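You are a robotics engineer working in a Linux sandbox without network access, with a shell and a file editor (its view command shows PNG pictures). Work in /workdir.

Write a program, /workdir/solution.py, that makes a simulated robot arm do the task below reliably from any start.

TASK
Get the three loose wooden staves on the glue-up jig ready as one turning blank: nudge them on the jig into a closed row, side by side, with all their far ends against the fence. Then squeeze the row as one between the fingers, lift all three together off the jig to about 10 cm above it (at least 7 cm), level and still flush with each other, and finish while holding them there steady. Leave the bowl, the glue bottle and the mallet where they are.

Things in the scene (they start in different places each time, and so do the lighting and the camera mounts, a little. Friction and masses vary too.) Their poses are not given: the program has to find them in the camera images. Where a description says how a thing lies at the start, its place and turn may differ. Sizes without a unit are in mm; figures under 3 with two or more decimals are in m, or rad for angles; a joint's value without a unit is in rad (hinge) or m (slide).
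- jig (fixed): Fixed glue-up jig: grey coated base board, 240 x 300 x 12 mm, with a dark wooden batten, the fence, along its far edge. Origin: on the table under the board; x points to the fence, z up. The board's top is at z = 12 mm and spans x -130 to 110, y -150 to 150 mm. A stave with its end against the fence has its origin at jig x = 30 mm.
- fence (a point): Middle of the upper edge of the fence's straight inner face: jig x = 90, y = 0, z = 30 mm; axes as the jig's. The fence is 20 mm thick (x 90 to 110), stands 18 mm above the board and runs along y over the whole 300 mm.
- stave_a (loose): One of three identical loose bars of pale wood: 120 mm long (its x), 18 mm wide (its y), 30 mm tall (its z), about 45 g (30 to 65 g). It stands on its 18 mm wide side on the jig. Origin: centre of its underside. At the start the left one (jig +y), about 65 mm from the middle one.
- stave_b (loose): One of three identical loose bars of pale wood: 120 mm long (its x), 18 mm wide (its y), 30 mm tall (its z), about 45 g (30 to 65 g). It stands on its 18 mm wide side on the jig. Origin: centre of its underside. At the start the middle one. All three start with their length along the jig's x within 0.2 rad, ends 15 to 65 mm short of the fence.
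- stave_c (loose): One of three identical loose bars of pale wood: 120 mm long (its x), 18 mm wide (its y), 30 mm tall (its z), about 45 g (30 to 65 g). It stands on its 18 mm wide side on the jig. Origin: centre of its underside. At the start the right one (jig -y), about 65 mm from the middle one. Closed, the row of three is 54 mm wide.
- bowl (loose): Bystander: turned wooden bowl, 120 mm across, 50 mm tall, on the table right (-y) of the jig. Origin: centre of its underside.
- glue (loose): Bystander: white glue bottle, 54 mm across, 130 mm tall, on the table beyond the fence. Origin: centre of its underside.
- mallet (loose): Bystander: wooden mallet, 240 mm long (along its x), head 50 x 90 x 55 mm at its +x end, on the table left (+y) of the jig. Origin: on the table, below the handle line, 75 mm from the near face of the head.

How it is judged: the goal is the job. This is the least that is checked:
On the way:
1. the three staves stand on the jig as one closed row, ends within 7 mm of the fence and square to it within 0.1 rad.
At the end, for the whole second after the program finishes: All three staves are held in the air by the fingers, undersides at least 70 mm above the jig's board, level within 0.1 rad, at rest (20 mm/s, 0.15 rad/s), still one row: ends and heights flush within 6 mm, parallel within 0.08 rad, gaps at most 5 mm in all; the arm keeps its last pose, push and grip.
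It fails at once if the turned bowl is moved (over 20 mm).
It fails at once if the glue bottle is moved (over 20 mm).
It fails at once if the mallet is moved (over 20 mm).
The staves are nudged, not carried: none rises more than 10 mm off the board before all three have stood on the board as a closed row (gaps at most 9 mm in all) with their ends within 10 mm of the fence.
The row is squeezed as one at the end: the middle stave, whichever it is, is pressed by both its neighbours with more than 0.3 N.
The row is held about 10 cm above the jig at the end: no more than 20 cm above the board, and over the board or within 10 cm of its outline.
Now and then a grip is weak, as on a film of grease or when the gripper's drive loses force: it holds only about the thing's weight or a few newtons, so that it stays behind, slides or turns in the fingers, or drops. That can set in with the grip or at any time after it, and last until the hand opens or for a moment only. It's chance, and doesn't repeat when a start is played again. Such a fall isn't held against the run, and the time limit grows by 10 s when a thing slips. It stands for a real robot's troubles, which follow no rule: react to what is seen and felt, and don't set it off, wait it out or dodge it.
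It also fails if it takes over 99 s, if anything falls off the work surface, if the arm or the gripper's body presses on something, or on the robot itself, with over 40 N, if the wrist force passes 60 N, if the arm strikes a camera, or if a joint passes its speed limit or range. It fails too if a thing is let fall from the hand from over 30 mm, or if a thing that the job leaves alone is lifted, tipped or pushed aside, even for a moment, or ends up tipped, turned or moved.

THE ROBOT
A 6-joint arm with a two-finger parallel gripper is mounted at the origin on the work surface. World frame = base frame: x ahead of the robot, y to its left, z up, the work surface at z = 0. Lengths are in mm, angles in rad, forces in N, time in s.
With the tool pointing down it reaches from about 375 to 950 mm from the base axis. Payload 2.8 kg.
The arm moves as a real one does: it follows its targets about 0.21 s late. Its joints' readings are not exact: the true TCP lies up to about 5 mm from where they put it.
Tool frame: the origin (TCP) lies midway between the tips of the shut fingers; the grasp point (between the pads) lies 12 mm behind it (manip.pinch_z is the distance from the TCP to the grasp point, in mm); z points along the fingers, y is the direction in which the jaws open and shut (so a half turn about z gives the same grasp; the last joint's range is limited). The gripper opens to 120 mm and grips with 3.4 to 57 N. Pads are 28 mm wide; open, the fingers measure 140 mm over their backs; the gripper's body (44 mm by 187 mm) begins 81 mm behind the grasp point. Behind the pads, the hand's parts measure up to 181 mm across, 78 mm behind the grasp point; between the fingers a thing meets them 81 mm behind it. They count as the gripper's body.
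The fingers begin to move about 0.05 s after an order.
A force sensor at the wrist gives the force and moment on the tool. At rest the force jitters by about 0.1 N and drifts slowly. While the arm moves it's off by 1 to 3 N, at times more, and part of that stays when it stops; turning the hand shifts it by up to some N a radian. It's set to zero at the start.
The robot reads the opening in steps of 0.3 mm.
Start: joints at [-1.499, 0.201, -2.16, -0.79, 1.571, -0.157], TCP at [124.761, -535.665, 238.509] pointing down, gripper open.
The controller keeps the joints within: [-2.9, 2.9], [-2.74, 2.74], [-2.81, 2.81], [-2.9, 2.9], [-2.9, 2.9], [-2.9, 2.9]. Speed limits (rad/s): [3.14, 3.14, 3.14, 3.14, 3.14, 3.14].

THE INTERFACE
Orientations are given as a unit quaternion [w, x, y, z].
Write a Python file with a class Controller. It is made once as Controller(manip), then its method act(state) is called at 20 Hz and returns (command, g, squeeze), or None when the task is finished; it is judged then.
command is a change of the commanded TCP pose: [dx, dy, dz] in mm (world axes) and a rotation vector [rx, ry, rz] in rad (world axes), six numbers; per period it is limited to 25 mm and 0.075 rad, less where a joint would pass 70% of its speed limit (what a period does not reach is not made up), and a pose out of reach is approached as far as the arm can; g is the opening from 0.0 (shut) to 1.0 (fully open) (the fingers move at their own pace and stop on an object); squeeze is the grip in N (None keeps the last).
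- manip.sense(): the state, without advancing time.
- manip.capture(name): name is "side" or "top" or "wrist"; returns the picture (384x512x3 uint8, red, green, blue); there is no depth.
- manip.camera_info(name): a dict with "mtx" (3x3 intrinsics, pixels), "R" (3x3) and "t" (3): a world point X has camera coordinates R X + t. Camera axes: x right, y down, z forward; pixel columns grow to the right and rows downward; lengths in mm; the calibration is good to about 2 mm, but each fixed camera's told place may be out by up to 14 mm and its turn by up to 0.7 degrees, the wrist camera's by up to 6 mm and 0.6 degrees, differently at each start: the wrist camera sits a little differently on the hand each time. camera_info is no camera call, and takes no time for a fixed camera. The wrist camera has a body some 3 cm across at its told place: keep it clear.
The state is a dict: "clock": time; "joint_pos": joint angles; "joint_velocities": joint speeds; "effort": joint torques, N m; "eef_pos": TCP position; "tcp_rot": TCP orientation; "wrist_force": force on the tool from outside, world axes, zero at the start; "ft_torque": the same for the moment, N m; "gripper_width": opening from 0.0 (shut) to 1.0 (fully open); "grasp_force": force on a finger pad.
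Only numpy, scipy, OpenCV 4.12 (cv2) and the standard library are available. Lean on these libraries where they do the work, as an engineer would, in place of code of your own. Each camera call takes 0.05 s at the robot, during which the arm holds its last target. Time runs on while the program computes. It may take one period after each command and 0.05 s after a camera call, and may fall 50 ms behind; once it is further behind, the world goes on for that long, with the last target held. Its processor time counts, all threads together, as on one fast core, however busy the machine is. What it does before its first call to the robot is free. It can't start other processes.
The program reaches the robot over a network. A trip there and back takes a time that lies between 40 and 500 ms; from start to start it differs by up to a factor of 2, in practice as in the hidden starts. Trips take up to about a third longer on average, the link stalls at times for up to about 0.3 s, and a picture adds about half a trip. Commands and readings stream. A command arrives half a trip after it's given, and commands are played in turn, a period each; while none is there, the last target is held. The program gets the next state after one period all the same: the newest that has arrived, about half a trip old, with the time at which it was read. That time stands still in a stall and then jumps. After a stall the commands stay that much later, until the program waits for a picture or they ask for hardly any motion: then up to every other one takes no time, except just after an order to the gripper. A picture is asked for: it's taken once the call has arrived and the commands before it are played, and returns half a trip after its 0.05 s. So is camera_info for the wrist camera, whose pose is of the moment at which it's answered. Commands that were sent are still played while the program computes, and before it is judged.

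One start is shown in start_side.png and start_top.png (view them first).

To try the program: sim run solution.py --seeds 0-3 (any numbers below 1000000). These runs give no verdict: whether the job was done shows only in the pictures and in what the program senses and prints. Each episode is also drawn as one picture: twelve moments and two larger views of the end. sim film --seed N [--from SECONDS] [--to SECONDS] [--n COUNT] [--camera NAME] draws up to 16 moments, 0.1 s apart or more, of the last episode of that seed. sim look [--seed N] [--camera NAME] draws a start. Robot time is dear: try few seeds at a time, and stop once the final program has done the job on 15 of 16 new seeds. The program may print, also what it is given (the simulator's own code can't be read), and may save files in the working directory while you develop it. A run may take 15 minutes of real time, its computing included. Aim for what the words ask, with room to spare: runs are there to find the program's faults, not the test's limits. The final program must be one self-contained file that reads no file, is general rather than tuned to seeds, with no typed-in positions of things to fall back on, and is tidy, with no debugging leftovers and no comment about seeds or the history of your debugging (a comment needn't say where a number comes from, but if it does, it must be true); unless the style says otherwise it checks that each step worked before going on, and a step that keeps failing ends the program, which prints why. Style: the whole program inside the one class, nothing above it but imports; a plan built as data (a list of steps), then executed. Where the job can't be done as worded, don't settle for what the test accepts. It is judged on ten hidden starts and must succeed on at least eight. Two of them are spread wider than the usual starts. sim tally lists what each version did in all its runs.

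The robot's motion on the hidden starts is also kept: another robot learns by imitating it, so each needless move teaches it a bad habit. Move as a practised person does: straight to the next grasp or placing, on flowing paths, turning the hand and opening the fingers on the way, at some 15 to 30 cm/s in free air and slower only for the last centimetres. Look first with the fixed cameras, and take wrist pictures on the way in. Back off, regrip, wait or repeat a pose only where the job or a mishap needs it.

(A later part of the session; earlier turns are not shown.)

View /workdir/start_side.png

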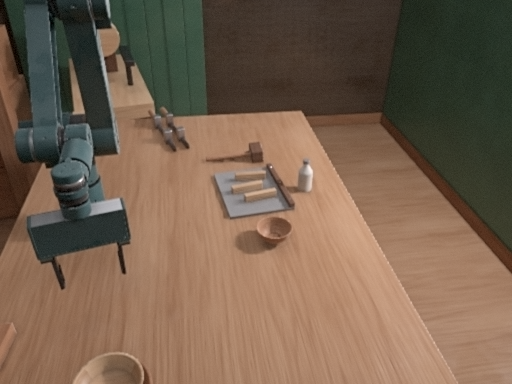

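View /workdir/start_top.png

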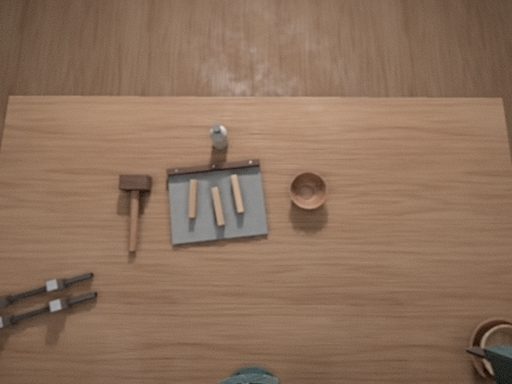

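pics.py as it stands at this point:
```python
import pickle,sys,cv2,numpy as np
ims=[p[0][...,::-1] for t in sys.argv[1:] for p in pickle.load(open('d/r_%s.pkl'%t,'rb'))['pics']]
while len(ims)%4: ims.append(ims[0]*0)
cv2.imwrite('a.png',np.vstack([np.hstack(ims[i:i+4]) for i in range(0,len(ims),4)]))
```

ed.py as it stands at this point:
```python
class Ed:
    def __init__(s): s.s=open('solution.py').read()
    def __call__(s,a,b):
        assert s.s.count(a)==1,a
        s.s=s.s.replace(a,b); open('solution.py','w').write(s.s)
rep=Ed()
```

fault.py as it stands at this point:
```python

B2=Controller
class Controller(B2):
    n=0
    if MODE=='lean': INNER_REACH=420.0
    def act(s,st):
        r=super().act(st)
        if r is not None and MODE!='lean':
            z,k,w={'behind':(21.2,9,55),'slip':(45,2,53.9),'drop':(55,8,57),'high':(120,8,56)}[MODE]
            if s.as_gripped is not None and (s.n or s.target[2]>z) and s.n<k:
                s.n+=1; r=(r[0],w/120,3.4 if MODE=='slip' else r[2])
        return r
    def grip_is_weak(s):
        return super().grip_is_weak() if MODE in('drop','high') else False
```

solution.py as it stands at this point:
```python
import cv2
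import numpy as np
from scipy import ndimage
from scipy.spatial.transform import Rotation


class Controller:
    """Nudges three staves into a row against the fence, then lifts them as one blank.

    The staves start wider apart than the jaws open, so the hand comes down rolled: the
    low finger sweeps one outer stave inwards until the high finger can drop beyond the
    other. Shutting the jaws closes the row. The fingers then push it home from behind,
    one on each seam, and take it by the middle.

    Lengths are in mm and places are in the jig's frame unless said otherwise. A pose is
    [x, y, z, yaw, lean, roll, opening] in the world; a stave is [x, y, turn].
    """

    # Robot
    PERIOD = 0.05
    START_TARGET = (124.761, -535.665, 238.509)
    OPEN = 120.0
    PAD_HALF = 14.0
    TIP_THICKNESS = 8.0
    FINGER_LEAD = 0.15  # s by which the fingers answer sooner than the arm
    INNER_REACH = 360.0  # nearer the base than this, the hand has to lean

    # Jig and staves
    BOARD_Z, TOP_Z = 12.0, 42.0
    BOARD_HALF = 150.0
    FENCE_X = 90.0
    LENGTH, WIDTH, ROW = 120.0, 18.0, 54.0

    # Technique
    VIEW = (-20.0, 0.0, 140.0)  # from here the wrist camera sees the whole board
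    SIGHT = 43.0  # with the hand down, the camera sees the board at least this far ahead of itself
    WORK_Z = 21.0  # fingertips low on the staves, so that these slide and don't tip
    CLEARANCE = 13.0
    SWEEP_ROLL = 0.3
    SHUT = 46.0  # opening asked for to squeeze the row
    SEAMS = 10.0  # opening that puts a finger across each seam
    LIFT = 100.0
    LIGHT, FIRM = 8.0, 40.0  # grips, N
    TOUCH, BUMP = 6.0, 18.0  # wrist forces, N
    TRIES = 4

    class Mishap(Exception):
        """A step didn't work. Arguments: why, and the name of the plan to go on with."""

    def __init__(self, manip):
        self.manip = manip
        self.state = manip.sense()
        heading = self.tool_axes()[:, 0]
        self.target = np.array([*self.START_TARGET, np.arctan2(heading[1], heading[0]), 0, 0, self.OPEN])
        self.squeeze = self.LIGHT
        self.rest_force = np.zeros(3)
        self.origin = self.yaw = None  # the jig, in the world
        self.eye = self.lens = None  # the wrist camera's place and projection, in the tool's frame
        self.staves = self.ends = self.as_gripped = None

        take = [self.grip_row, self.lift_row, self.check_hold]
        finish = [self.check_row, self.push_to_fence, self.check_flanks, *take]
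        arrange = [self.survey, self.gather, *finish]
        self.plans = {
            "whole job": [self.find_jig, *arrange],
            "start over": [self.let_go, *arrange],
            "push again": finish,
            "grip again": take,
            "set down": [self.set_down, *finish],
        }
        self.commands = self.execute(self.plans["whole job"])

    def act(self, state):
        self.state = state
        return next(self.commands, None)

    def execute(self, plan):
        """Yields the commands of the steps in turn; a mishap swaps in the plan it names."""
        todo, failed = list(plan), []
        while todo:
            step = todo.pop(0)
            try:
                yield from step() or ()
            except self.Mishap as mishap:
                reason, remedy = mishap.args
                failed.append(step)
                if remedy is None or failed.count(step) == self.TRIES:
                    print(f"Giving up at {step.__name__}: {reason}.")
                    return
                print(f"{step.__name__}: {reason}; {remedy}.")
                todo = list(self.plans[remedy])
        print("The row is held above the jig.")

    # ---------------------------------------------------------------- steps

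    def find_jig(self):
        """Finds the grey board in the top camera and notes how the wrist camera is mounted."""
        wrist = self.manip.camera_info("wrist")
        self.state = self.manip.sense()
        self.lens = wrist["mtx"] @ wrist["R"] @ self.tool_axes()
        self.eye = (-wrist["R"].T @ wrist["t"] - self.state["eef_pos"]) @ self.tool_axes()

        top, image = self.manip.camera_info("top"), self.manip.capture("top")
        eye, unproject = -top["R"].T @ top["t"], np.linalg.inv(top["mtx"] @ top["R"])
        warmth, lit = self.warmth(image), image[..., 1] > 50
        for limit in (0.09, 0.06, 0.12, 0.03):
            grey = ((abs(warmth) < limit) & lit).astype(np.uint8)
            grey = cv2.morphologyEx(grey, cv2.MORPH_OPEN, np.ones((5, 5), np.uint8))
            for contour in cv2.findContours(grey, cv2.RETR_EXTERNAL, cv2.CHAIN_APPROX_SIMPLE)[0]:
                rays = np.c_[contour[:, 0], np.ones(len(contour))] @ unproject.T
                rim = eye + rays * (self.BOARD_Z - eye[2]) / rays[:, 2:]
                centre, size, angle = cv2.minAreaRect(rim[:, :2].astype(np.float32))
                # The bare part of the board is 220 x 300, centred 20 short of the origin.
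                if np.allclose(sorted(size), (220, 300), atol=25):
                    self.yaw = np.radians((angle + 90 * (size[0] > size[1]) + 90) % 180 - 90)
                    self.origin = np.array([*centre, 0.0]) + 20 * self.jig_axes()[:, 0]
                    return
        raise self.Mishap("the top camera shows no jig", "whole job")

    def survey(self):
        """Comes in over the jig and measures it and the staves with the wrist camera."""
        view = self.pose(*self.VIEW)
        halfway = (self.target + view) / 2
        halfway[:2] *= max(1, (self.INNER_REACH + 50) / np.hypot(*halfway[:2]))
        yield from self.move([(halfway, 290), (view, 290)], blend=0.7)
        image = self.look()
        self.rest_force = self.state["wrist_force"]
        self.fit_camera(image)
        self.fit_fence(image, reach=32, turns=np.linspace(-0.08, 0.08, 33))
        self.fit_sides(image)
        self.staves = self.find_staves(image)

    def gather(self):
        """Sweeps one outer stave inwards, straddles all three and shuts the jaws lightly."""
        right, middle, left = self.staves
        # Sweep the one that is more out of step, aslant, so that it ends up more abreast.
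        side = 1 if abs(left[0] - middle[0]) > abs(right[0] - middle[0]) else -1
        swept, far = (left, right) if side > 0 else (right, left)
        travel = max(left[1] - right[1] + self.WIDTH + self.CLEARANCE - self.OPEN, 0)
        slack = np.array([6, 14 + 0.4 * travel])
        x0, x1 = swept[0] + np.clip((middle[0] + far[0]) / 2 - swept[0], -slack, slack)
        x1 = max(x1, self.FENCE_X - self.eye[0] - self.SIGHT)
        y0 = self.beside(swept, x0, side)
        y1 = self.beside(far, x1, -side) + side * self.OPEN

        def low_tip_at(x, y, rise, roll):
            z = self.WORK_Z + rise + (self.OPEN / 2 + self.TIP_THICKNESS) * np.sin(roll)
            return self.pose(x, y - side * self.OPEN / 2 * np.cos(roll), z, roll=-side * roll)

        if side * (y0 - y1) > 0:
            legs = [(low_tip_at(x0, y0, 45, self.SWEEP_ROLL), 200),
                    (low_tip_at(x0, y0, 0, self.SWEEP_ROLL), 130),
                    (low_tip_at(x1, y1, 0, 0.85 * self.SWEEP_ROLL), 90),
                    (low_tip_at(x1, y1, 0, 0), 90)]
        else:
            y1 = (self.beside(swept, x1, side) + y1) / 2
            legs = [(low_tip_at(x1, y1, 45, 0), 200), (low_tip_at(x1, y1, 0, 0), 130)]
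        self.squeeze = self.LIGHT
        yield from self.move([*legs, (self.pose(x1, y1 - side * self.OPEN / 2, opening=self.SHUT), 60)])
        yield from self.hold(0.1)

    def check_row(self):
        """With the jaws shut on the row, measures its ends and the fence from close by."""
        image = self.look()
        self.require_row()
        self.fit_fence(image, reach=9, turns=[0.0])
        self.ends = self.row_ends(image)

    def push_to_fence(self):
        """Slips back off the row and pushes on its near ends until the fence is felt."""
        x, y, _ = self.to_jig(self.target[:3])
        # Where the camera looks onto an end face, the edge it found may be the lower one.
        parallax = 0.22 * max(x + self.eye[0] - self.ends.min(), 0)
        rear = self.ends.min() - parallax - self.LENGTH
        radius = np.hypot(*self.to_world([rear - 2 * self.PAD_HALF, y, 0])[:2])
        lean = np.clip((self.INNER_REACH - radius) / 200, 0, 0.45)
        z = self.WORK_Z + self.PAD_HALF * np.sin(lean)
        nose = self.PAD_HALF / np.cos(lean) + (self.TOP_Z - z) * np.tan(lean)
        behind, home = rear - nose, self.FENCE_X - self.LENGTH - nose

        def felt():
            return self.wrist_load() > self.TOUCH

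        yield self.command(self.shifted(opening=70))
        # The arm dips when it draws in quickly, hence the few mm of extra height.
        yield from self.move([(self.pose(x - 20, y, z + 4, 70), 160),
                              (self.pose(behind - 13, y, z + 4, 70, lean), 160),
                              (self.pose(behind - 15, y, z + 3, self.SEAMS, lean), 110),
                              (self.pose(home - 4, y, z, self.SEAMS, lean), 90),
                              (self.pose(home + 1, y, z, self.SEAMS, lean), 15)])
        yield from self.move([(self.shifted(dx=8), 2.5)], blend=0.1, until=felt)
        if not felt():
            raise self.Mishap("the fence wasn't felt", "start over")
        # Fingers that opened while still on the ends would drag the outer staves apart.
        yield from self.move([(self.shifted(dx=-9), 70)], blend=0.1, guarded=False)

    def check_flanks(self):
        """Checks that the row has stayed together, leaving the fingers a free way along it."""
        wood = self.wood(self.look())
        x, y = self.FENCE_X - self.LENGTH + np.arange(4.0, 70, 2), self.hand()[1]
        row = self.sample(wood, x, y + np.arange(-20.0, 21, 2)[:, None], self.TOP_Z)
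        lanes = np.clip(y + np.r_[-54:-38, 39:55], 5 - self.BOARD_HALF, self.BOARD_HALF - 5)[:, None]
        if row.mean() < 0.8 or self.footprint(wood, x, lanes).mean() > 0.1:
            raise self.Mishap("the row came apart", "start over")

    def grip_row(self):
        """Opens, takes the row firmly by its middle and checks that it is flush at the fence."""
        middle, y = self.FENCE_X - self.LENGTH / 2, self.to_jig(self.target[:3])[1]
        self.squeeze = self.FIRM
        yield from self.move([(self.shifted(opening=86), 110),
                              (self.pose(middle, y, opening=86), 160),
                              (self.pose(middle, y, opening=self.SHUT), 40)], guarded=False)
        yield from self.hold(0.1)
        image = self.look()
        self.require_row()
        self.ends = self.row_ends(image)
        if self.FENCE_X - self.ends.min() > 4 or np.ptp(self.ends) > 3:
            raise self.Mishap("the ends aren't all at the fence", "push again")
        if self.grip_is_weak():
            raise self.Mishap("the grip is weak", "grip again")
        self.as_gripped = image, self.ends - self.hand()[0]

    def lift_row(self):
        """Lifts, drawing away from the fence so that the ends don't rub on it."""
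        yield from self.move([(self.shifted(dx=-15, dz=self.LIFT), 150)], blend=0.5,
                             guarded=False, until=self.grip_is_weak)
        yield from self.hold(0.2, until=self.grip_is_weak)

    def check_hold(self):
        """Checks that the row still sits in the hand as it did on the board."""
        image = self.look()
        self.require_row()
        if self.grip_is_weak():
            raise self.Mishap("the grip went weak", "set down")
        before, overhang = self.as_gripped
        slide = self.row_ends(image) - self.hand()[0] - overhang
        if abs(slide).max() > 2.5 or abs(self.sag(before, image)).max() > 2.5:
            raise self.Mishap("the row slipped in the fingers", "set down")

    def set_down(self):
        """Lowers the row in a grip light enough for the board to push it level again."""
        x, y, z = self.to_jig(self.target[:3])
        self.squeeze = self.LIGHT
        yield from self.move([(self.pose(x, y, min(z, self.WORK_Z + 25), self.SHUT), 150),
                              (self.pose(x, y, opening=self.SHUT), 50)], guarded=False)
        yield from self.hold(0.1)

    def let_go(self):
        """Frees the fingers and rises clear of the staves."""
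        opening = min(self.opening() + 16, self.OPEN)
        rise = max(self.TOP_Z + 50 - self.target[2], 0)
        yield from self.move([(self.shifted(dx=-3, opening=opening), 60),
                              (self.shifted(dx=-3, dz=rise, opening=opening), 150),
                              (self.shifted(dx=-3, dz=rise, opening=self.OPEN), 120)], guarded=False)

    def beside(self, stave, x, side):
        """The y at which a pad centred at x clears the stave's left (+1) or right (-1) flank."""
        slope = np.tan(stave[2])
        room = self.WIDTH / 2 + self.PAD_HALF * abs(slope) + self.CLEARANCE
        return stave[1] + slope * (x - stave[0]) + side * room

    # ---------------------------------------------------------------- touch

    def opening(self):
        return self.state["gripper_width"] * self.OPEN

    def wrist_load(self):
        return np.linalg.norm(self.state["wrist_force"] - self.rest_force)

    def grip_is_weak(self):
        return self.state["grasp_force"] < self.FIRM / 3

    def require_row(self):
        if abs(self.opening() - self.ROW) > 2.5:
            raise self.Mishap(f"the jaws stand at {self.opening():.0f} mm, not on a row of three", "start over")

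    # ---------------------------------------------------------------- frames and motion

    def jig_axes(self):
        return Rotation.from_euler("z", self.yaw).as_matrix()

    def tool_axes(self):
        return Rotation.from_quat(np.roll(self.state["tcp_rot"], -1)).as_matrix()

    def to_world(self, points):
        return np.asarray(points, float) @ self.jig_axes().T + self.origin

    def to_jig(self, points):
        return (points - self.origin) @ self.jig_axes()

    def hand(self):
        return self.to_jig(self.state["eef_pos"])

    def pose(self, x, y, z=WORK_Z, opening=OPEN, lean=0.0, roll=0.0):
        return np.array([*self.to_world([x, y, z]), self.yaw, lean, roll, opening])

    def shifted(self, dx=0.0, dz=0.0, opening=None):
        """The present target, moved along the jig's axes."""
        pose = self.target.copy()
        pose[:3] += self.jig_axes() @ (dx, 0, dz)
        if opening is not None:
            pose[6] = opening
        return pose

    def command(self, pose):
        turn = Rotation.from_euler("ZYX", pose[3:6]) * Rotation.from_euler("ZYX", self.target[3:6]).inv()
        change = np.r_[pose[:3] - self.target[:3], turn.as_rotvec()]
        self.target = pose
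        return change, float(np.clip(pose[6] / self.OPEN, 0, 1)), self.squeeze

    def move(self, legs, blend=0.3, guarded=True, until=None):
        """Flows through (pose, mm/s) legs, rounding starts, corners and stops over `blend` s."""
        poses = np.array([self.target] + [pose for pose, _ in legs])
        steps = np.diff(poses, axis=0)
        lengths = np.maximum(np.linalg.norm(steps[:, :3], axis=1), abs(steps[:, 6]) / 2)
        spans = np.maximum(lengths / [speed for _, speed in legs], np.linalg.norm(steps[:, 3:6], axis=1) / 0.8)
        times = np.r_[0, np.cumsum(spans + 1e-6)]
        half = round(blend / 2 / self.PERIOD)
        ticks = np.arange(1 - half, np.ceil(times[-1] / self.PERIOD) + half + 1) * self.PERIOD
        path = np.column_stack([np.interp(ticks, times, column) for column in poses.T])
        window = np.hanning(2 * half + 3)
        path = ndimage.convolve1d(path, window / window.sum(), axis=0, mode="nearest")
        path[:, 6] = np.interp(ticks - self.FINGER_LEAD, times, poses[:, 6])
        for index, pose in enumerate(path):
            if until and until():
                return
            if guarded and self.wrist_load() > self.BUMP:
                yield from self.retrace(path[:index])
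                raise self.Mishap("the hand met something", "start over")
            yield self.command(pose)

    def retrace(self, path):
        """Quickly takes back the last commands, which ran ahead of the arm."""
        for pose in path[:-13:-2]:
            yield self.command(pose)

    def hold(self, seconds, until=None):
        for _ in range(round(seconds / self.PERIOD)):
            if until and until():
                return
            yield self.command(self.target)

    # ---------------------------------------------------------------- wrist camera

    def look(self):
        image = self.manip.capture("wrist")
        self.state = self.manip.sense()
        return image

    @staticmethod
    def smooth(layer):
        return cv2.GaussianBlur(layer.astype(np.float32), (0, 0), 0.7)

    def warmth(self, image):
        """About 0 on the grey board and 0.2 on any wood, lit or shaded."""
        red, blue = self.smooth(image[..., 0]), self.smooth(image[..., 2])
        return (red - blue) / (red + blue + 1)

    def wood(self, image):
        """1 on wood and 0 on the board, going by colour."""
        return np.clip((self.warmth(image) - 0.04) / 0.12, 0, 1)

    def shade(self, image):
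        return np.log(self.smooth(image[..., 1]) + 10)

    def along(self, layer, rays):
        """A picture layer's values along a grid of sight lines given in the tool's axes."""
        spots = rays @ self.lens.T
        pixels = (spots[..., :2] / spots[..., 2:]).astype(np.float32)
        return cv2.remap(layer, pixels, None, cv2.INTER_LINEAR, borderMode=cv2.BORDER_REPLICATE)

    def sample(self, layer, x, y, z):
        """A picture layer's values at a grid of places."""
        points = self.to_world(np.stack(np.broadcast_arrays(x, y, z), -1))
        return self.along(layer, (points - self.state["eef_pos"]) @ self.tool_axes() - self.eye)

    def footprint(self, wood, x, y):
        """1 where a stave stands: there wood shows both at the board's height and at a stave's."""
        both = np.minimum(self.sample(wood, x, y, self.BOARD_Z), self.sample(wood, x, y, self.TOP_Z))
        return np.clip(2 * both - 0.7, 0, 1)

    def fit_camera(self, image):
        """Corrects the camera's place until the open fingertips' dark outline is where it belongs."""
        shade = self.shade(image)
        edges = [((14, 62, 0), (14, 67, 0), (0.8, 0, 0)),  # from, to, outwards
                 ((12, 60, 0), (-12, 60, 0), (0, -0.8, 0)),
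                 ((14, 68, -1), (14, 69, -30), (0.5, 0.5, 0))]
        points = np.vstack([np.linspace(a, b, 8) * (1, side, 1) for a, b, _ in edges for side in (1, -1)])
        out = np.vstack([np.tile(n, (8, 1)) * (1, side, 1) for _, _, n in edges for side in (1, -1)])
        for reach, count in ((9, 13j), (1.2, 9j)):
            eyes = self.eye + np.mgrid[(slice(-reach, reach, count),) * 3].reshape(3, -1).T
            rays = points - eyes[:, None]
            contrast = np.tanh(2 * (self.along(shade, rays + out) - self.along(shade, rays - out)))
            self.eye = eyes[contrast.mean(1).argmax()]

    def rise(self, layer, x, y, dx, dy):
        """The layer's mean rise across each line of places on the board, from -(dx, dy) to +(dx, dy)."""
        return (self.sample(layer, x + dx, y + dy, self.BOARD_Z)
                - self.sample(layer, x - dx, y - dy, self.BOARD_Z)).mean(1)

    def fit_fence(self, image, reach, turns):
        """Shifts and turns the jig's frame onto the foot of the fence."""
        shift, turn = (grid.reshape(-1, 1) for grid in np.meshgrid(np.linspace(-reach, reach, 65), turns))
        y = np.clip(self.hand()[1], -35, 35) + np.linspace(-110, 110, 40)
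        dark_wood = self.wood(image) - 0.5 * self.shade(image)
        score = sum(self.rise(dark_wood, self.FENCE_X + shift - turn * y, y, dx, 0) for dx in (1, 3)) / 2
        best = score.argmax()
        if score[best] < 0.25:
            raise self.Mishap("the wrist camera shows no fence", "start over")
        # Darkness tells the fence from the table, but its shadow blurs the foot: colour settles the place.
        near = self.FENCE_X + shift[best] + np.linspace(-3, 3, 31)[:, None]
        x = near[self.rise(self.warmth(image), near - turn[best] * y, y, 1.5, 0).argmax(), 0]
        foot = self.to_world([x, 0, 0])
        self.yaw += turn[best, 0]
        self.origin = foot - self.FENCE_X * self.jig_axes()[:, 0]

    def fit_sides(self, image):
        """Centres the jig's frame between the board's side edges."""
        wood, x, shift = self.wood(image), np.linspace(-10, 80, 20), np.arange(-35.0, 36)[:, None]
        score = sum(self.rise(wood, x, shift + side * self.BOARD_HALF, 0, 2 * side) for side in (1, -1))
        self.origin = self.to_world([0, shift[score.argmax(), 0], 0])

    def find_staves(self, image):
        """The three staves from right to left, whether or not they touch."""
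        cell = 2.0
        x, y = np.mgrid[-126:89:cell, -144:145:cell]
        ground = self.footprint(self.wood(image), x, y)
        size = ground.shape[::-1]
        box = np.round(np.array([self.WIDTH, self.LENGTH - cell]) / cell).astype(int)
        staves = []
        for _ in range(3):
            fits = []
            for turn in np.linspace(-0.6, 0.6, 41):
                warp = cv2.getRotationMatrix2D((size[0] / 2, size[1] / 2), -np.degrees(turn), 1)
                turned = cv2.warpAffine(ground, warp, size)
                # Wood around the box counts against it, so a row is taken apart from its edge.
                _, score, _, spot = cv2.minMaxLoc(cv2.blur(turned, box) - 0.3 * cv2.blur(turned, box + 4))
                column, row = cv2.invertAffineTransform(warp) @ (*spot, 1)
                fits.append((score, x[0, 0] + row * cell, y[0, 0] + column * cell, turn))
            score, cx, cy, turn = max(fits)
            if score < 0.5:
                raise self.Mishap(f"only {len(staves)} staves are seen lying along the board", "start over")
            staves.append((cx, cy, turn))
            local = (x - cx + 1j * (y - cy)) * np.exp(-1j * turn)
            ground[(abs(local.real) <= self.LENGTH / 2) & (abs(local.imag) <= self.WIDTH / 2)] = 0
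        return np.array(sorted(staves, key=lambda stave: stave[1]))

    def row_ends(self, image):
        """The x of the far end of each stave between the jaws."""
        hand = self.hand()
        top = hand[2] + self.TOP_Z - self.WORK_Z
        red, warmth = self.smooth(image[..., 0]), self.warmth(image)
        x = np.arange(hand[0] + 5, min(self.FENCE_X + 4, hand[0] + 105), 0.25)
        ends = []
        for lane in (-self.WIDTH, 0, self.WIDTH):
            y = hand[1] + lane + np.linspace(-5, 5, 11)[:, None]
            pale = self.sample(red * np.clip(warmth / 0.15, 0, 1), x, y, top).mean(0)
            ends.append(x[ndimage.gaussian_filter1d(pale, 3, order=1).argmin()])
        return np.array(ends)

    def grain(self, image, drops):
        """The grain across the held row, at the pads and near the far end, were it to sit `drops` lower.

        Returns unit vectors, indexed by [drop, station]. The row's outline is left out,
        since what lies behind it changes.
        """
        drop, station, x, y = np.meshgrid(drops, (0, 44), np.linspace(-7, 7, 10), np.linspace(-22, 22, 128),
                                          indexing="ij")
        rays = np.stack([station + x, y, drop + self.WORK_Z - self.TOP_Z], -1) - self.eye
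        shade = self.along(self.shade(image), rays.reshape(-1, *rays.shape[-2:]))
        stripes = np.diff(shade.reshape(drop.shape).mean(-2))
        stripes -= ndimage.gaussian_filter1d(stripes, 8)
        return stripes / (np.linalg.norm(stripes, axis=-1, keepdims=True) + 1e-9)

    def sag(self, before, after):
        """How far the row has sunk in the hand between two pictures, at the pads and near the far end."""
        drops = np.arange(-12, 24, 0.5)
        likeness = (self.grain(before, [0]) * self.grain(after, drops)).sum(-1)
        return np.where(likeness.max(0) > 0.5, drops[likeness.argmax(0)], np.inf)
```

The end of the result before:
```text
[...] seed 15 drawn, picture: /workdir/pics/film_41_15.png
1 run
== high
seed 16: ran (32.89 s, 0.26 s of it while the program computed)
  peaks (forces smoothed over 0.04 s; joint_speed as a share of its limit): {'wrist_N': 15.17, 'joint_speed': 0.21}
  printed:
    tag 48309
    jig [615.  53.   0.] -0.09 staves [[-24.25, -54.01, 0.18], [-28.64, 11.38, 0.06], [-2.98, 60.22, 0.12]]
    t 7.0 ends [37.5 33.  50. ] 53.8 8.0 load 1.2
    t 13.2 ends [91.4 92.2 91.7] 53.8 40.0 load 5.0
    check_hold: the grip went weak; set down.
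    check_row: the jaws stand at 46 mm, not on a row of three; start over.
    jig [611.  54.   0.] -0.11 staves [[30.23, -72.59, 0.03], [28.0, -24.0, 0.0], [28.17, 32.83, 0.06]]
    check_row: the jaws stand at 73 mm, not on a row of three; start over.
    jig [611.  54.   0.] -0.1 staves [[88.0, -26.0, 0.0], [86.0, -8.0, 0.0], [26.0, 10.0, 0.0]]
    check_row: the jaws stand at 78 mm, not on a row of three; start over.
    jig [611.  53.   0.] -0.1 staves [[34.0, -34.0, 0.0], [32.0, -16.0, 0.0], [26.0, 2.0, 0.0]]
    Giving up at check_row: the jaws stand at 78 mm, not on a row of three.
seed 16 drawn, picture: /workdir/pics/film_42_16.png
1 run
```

```bash
cd /workdir; python3 pics.py 48309 5184; sim film --seed 16 --from 14.3 --to 15.8 --n 16 --camera wrist
```

View /workdir/a.png

```text
picture: /workdir/pics/part_1_16.png
```

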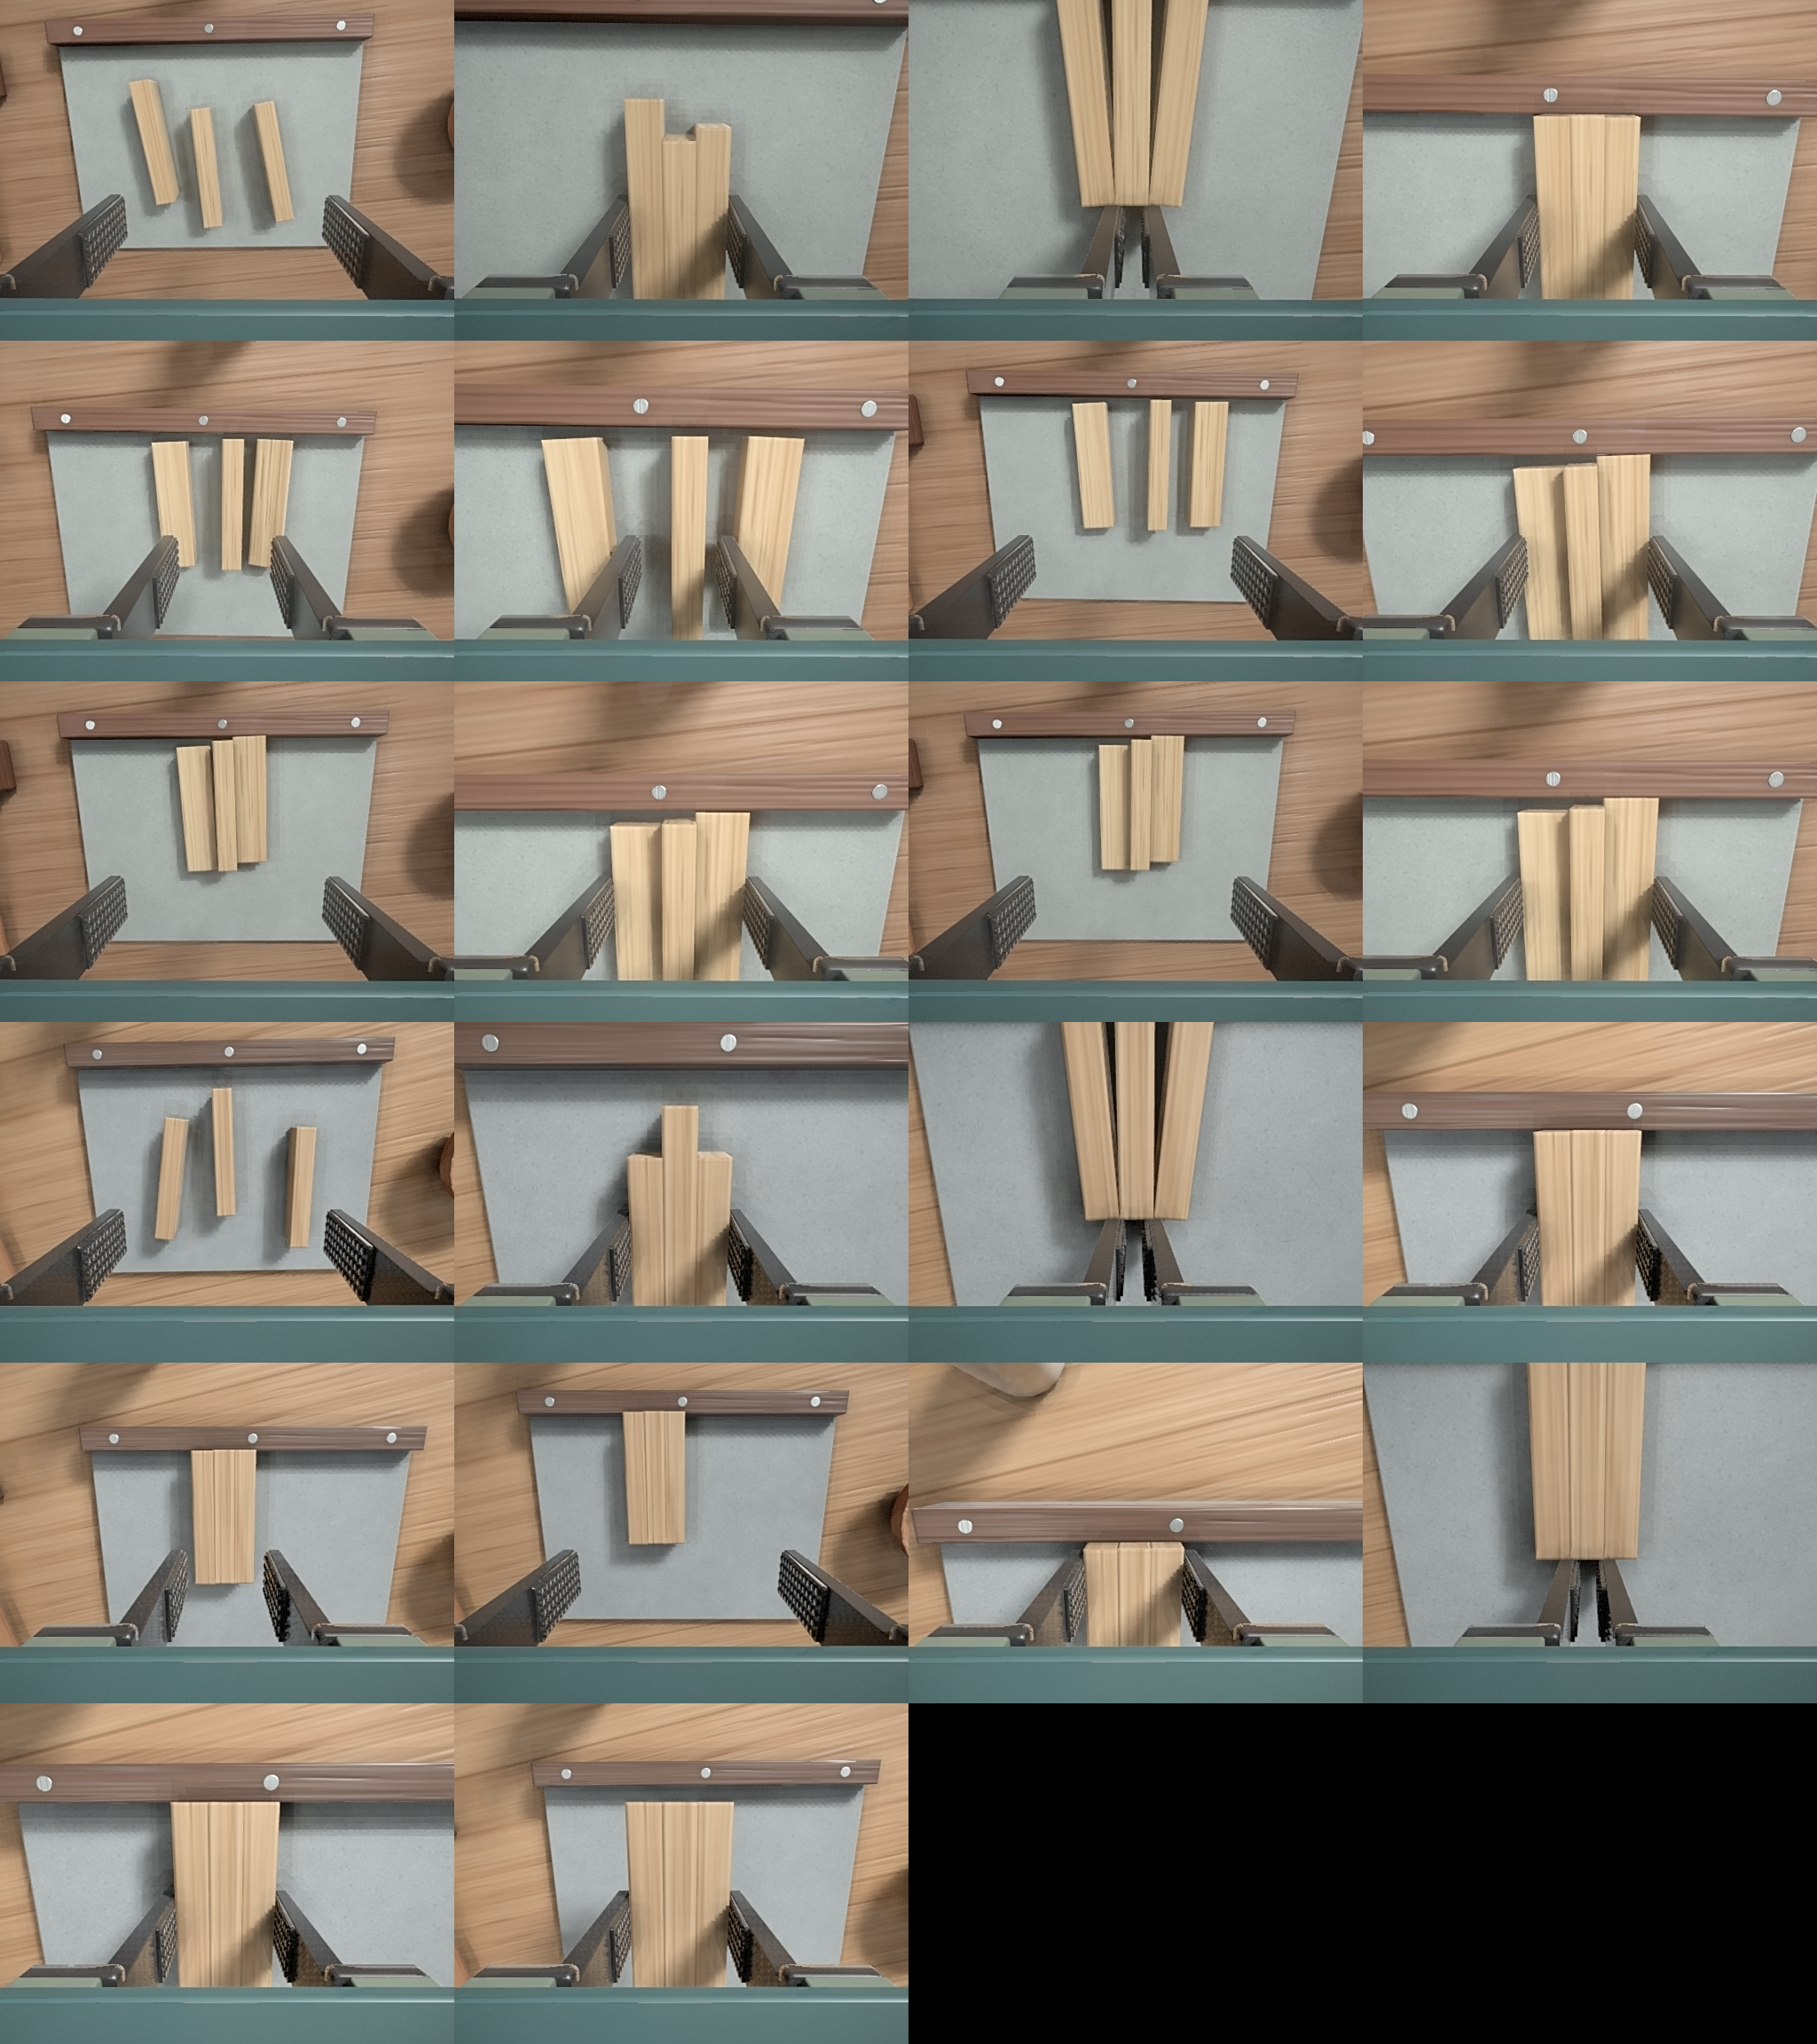

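```bash
cd /workdir; python3 - <<'E'
from ed import rep
rep("SEAMS = 10.0","SEAMS = 13.0")
rep('''        x, y = np.mgrid[-126:89:cell, -144:145:cell]
        ground = self.footprint(self.wood(image), x, y)
''','''        x, y = np.mgrid[-170:171:cell, -170:171:cell]
        on_board = (x > -127) & (x < self.FENCE_X) & (abs(y) < self.BOARD_HALF - 5)
        ground = self.footprint(self.wood(image), x, y) * on_board
''')
rep("x1 = max(x1, self.FENCE_X - self.eye[0] - self.SIGHT)","x1 = np.clip(x1, self.FENCE_X - self.eye[0] - self.SIGHT, self.FENCE_X - self.eye[0])")
rep('''            z = self.WORK_Z + rise + (self.OPEN / 2 + self.TIP_THICKNESS) * np.sin(roll)
            return self.pose(x, y - side * self.OPEN / 2 * np.cos(roll), z, roll=-side * roll)
''','''            y -= side * self.OPEN / 2 * np.cos(roll)
            lean = self.lean_at(x, y + side * self.HAND_LENGTH * np.sin(roll))
            rise += (self.OPEN / 2 + self.TIP_THICKNESS) * np.sin(roll) + self.PAD_HALF * np.sin(lean)
            return self.pose(x, y, self.WORK_Z + rise, lean=lean, roll=-side * roll)
''')
rep("    TIP_THICKNESS = 8.0\n","    TIP_THICKNESS = 8.0\n    HAND_LENGTH = 240.0\n")
rep('''        radius = np.hypot(*self.to_world([rear - 2 * self.PAD_HALF, y, 0])[:2])
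        lean = np.clip((self.INNER_REACH - radius) / 200, 0, 0.45)
''','''        lean = self.lean_at(rear - 2 * self.PAD_HALF, y)
''')
rep('''    def shifted(''','''    def lean_at(self, x, y):
        """How far the fingers must point back towards the base to reach this place."""
        return np.clip((self.INNER_REACH - np.hypot(*self.to_world([x, y, 0])[:2])) / 200, 0, 0.45)

    def shifted(''')
rep("self.push_to_fence, self.check_flanks, *take]","self.push_to_fence, *take]")
a=rep.s.index('\n    def check_flanks');b=rep.s.index('\n    def grip_row');fl=rep.s[a:b]
rep(fl,"        self.require_free_flanks(self.look())\n")
rep("\n    def row_ends(",fl.replace("check_flanks(self)","require_free_flanks(self, image)").replace("self.look()","image")+"\n    def row_ends(")
rep('''until the fence is felt."""
''','''until the fence is felt."""
        if self.ends_are_home(2):
            return
''')
rep("if self.FENCE_X - self.ends.min() > 4 or np.ptp(self.ends) > 3:","if not self.ends_are_home(3.5):")
rep('''    def beside(''','''    def ends_are_home(self, tolerance):
        return max(self.FENCE_X, self.ends.max()) - self.ends.min() < tolerance

    def beside(''')
rep('''        self.squeeze = self.FIRM
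''','''        wide = self.ROW + (34 if self.opening() < self.SHUT else 10)
        self.squeeze = self.FIRM
''')
rep("shifted(opening=86)","shifted(opening=wide)");rep("y, opening=86)","y, opening=wide)")
rep('''        yield from self.hold(0.2, until=self.grip_is_weak)
''','''        yield from self.hold(0.2, until=self.grip_is_weak)
        if self.grip_is_weak():
            raise self.Mishap("the grip went weak", "set down")
''')
rep('''opening=self.SHUT), 50)], guarded=False)
        yield from self.hold(0.1)
''','''opening=self.SHUT), 50)],
                             guarded=False, until=self.row_is_lost)
        self.require_row()
        yield from self.hold(0.1)
''')
rep('''    def require_row(self):
        if abs(self.opening() - self.ROW) > 2.5:
''','''    def row_is_lost(self):
        return abs(self.opening() - self.ROW) > 2.5

    def require_row(self):
        if np.isclose(self.opening() - self.ROW, (self.HEIGHT - self.WIDTH) * np.arange(1, 4), atol=0.8).any():
            raise self.Mishap("a stave has tipped onto its side, and nudging can't right it", None)
        if self.row_is_lost():
''')
rep("LENGTH, WIDTH, ROW = 120.0, 18.0, 54.0","LENGTH, WIDTH, HEIGHT, ROW = 120.0, 18.0, 30.0, 54.0")
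rep('''        image = self.look()
        self.require_row()
        self.fit_fence''','''        image = yield from self.look_when_shut()
        self.require_row()
        self.fit_fence''')
rep('''        yield from self.hold(0.1)
        image = self.look()
''','''        image = yield from self.look_when_shut()
''')
rep('''opening=self.SHUT), 60)])
        yield from self.hold(0.1)
''','''opening=self.SHUT), 60)])
''')
rep('''        self.require_row()
        yield from self.hold(0.1)
''','''        self.require_row()
''')
rep('''    @staticmethod
    def smooth''','''    def look_when_shut(self):
        """A picture with the jaws shut; they get a little longer if they aren't on the row yet."""
        yield from self.hold(0.1)
        image = self.look()
        if self.opening() > self.ROW + 0.5:
            yield from self.hold(0.4)
            image = self.look()
        return image

    @staticmethod
    def smooth''')
rep('and the name of the plan to go on with."""','and the name of the plan to go on with, or None."""')
E
sed -i "s/'slip':(45,2,53.9)/'slip':(21.2,7,54.5)/; s/3.4 if MODE=='slip' else r\[2\]/r[2]/; s/'drop':(55,8,57)/'drop':(75,4,55)/" fault.py
for p in behind:12 slip:14 drop:16; do m=${p%:*}; (cat solution.py tail.py; echo "MODE='$m'"; cat fault.py) > dev_$m.py; echo == $m; sim run dev_$m.py --seeds ${p#*:}; done; python3 pics.py 9198 48309
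```

View /workdir/a.png

```text
== behind
seed 12: ran (21.54 s, 0.16 s of it while the program computed)
  peaks (forces smoothed over 0.04 s; joint_speed as a share of its limit): {'wrist_N': 16.77, 'joint_speed': 0.22}
  printed:
    tag 5184
    jig [622.  25.   0.] -0.22 staves [[-26.0, -64.0, 0.0], [8.0, 10.0, 0.0], [-16.88, 63.37, -0.15]]
    t 7.0 ends [46.2 68.2 45.5] 53.8 8.0 load 1.7
    t 12.0 ends [89.8 89.8 89.8] 53.8 40.0 load 3.7
    check_hold: the jaws stand at 46 mm, not on a row of three; start over.
    jig [619.  22.   0.] -0.23 staves [[30.0, 10.0, 0.0], [30.0, 28.0, 0.0], [30.0, 46.0, 0.0]]
    t 17.6 ends [90.5 90.  89.5] 53.8 8.0 load 2.7
    t 18.6 ends [90.7 90.7 89.9] 53.8 40.0 load 5.6
    t 20.2 ends [75.7 75.7 75. ] 53.8 40.0 load 1.0
    sag [0. 0.]
    The row is held above the jig.
seed 12 drawn, picture: /workdir/pics/film_43_12.png
1 run
== slip
seed 14: ran (28.97 s, 0.2 s of it while the program computed)
  peaks (forces smoothed over 0.04 s; joint_speed as a share of its limit): {'wrist_N': 17.43, 'joint_speed': 0.22}
  printed:
    tag 9198
    jig [554.  28.   0.] 0.26 staves [[-2.0, -56.0, 0.0], [-9.64, 3.95, -0.18], [-2.03, 68.0, 0.09]]
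    t 6.8 ends [54.3 48.8 55.8] 53.8 8.0 load 1.6
    t 12.4 ends [89.9 90.4 90.7] 53.8 40.0 load 6.7
    t 14.0 ends [75.2 75.7 76.2] 53.5 40.0 load 1.4
    sag [7.  6.5]
    check_hold: the row slipped in the fingers; set down.
    t 15.8 ends [78.8 79.3 80.3] 53.8 8.0 load 17.0
    push_to_fence: the hand met something; start over.
    jig [550.  26.   0.] 0.26 staves [[18.0, 12.0, 0.0], [16.0, 30.0, 0.0], [18.0, 48.0, 0.0]]
    t 20.8 ends [78.3 78.8 79.8] 53.8 8.0 load 2.5
    t 25.9 ends [90.9 90.9 91.7] 53.8 40.0 load 4.6
    t 27.6 ends [76.8 77.  77.5] 53.8 40.0 load 1.3
    sag [0. 0.]
    The row is held above the jig.
seed 14 drawn, picture: /workdir/pics/film_44_14.png
1 run
== drop
seed 16: ran (20.56 s, 0.14 s of it while the program computed)
  peaks (forces smoothed over 0.04 s; joint_speed as a share of its limit): {'wrist_N': 13.9, 'joint_speed': 0.21}
  printed:
    tag 48309
    jig [615.  53.   0.] -0.09 staves [[-24.66, -53.47, 0.18], [-28.73, 12.24, 0.06], [-2.87, 60.08, 0.15]]
    t 7.0 ends [37.7 33.  50. ] 53.8 8.0 load 0.9
    t 13.2 ends [91.6 91.3 92.1] 53.8 40.0 load 2.7
    lift_row: the grip went weak; set down.
    set_down: the jaws stand at 49 mm, not on a row of three; start over.
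    jig [611.  54.   0.] -0.1 staves [[30.0, -68.0, 0.0], [25.1, -16.59, 0.06], [24.0, 8.0, 0.0]]
    Giving up at check_row: a stave has tipped onto its side, and nudging can't right it.
seed 16 drawn, picture: /workdir/pics/film_45_16.png
1 run
```

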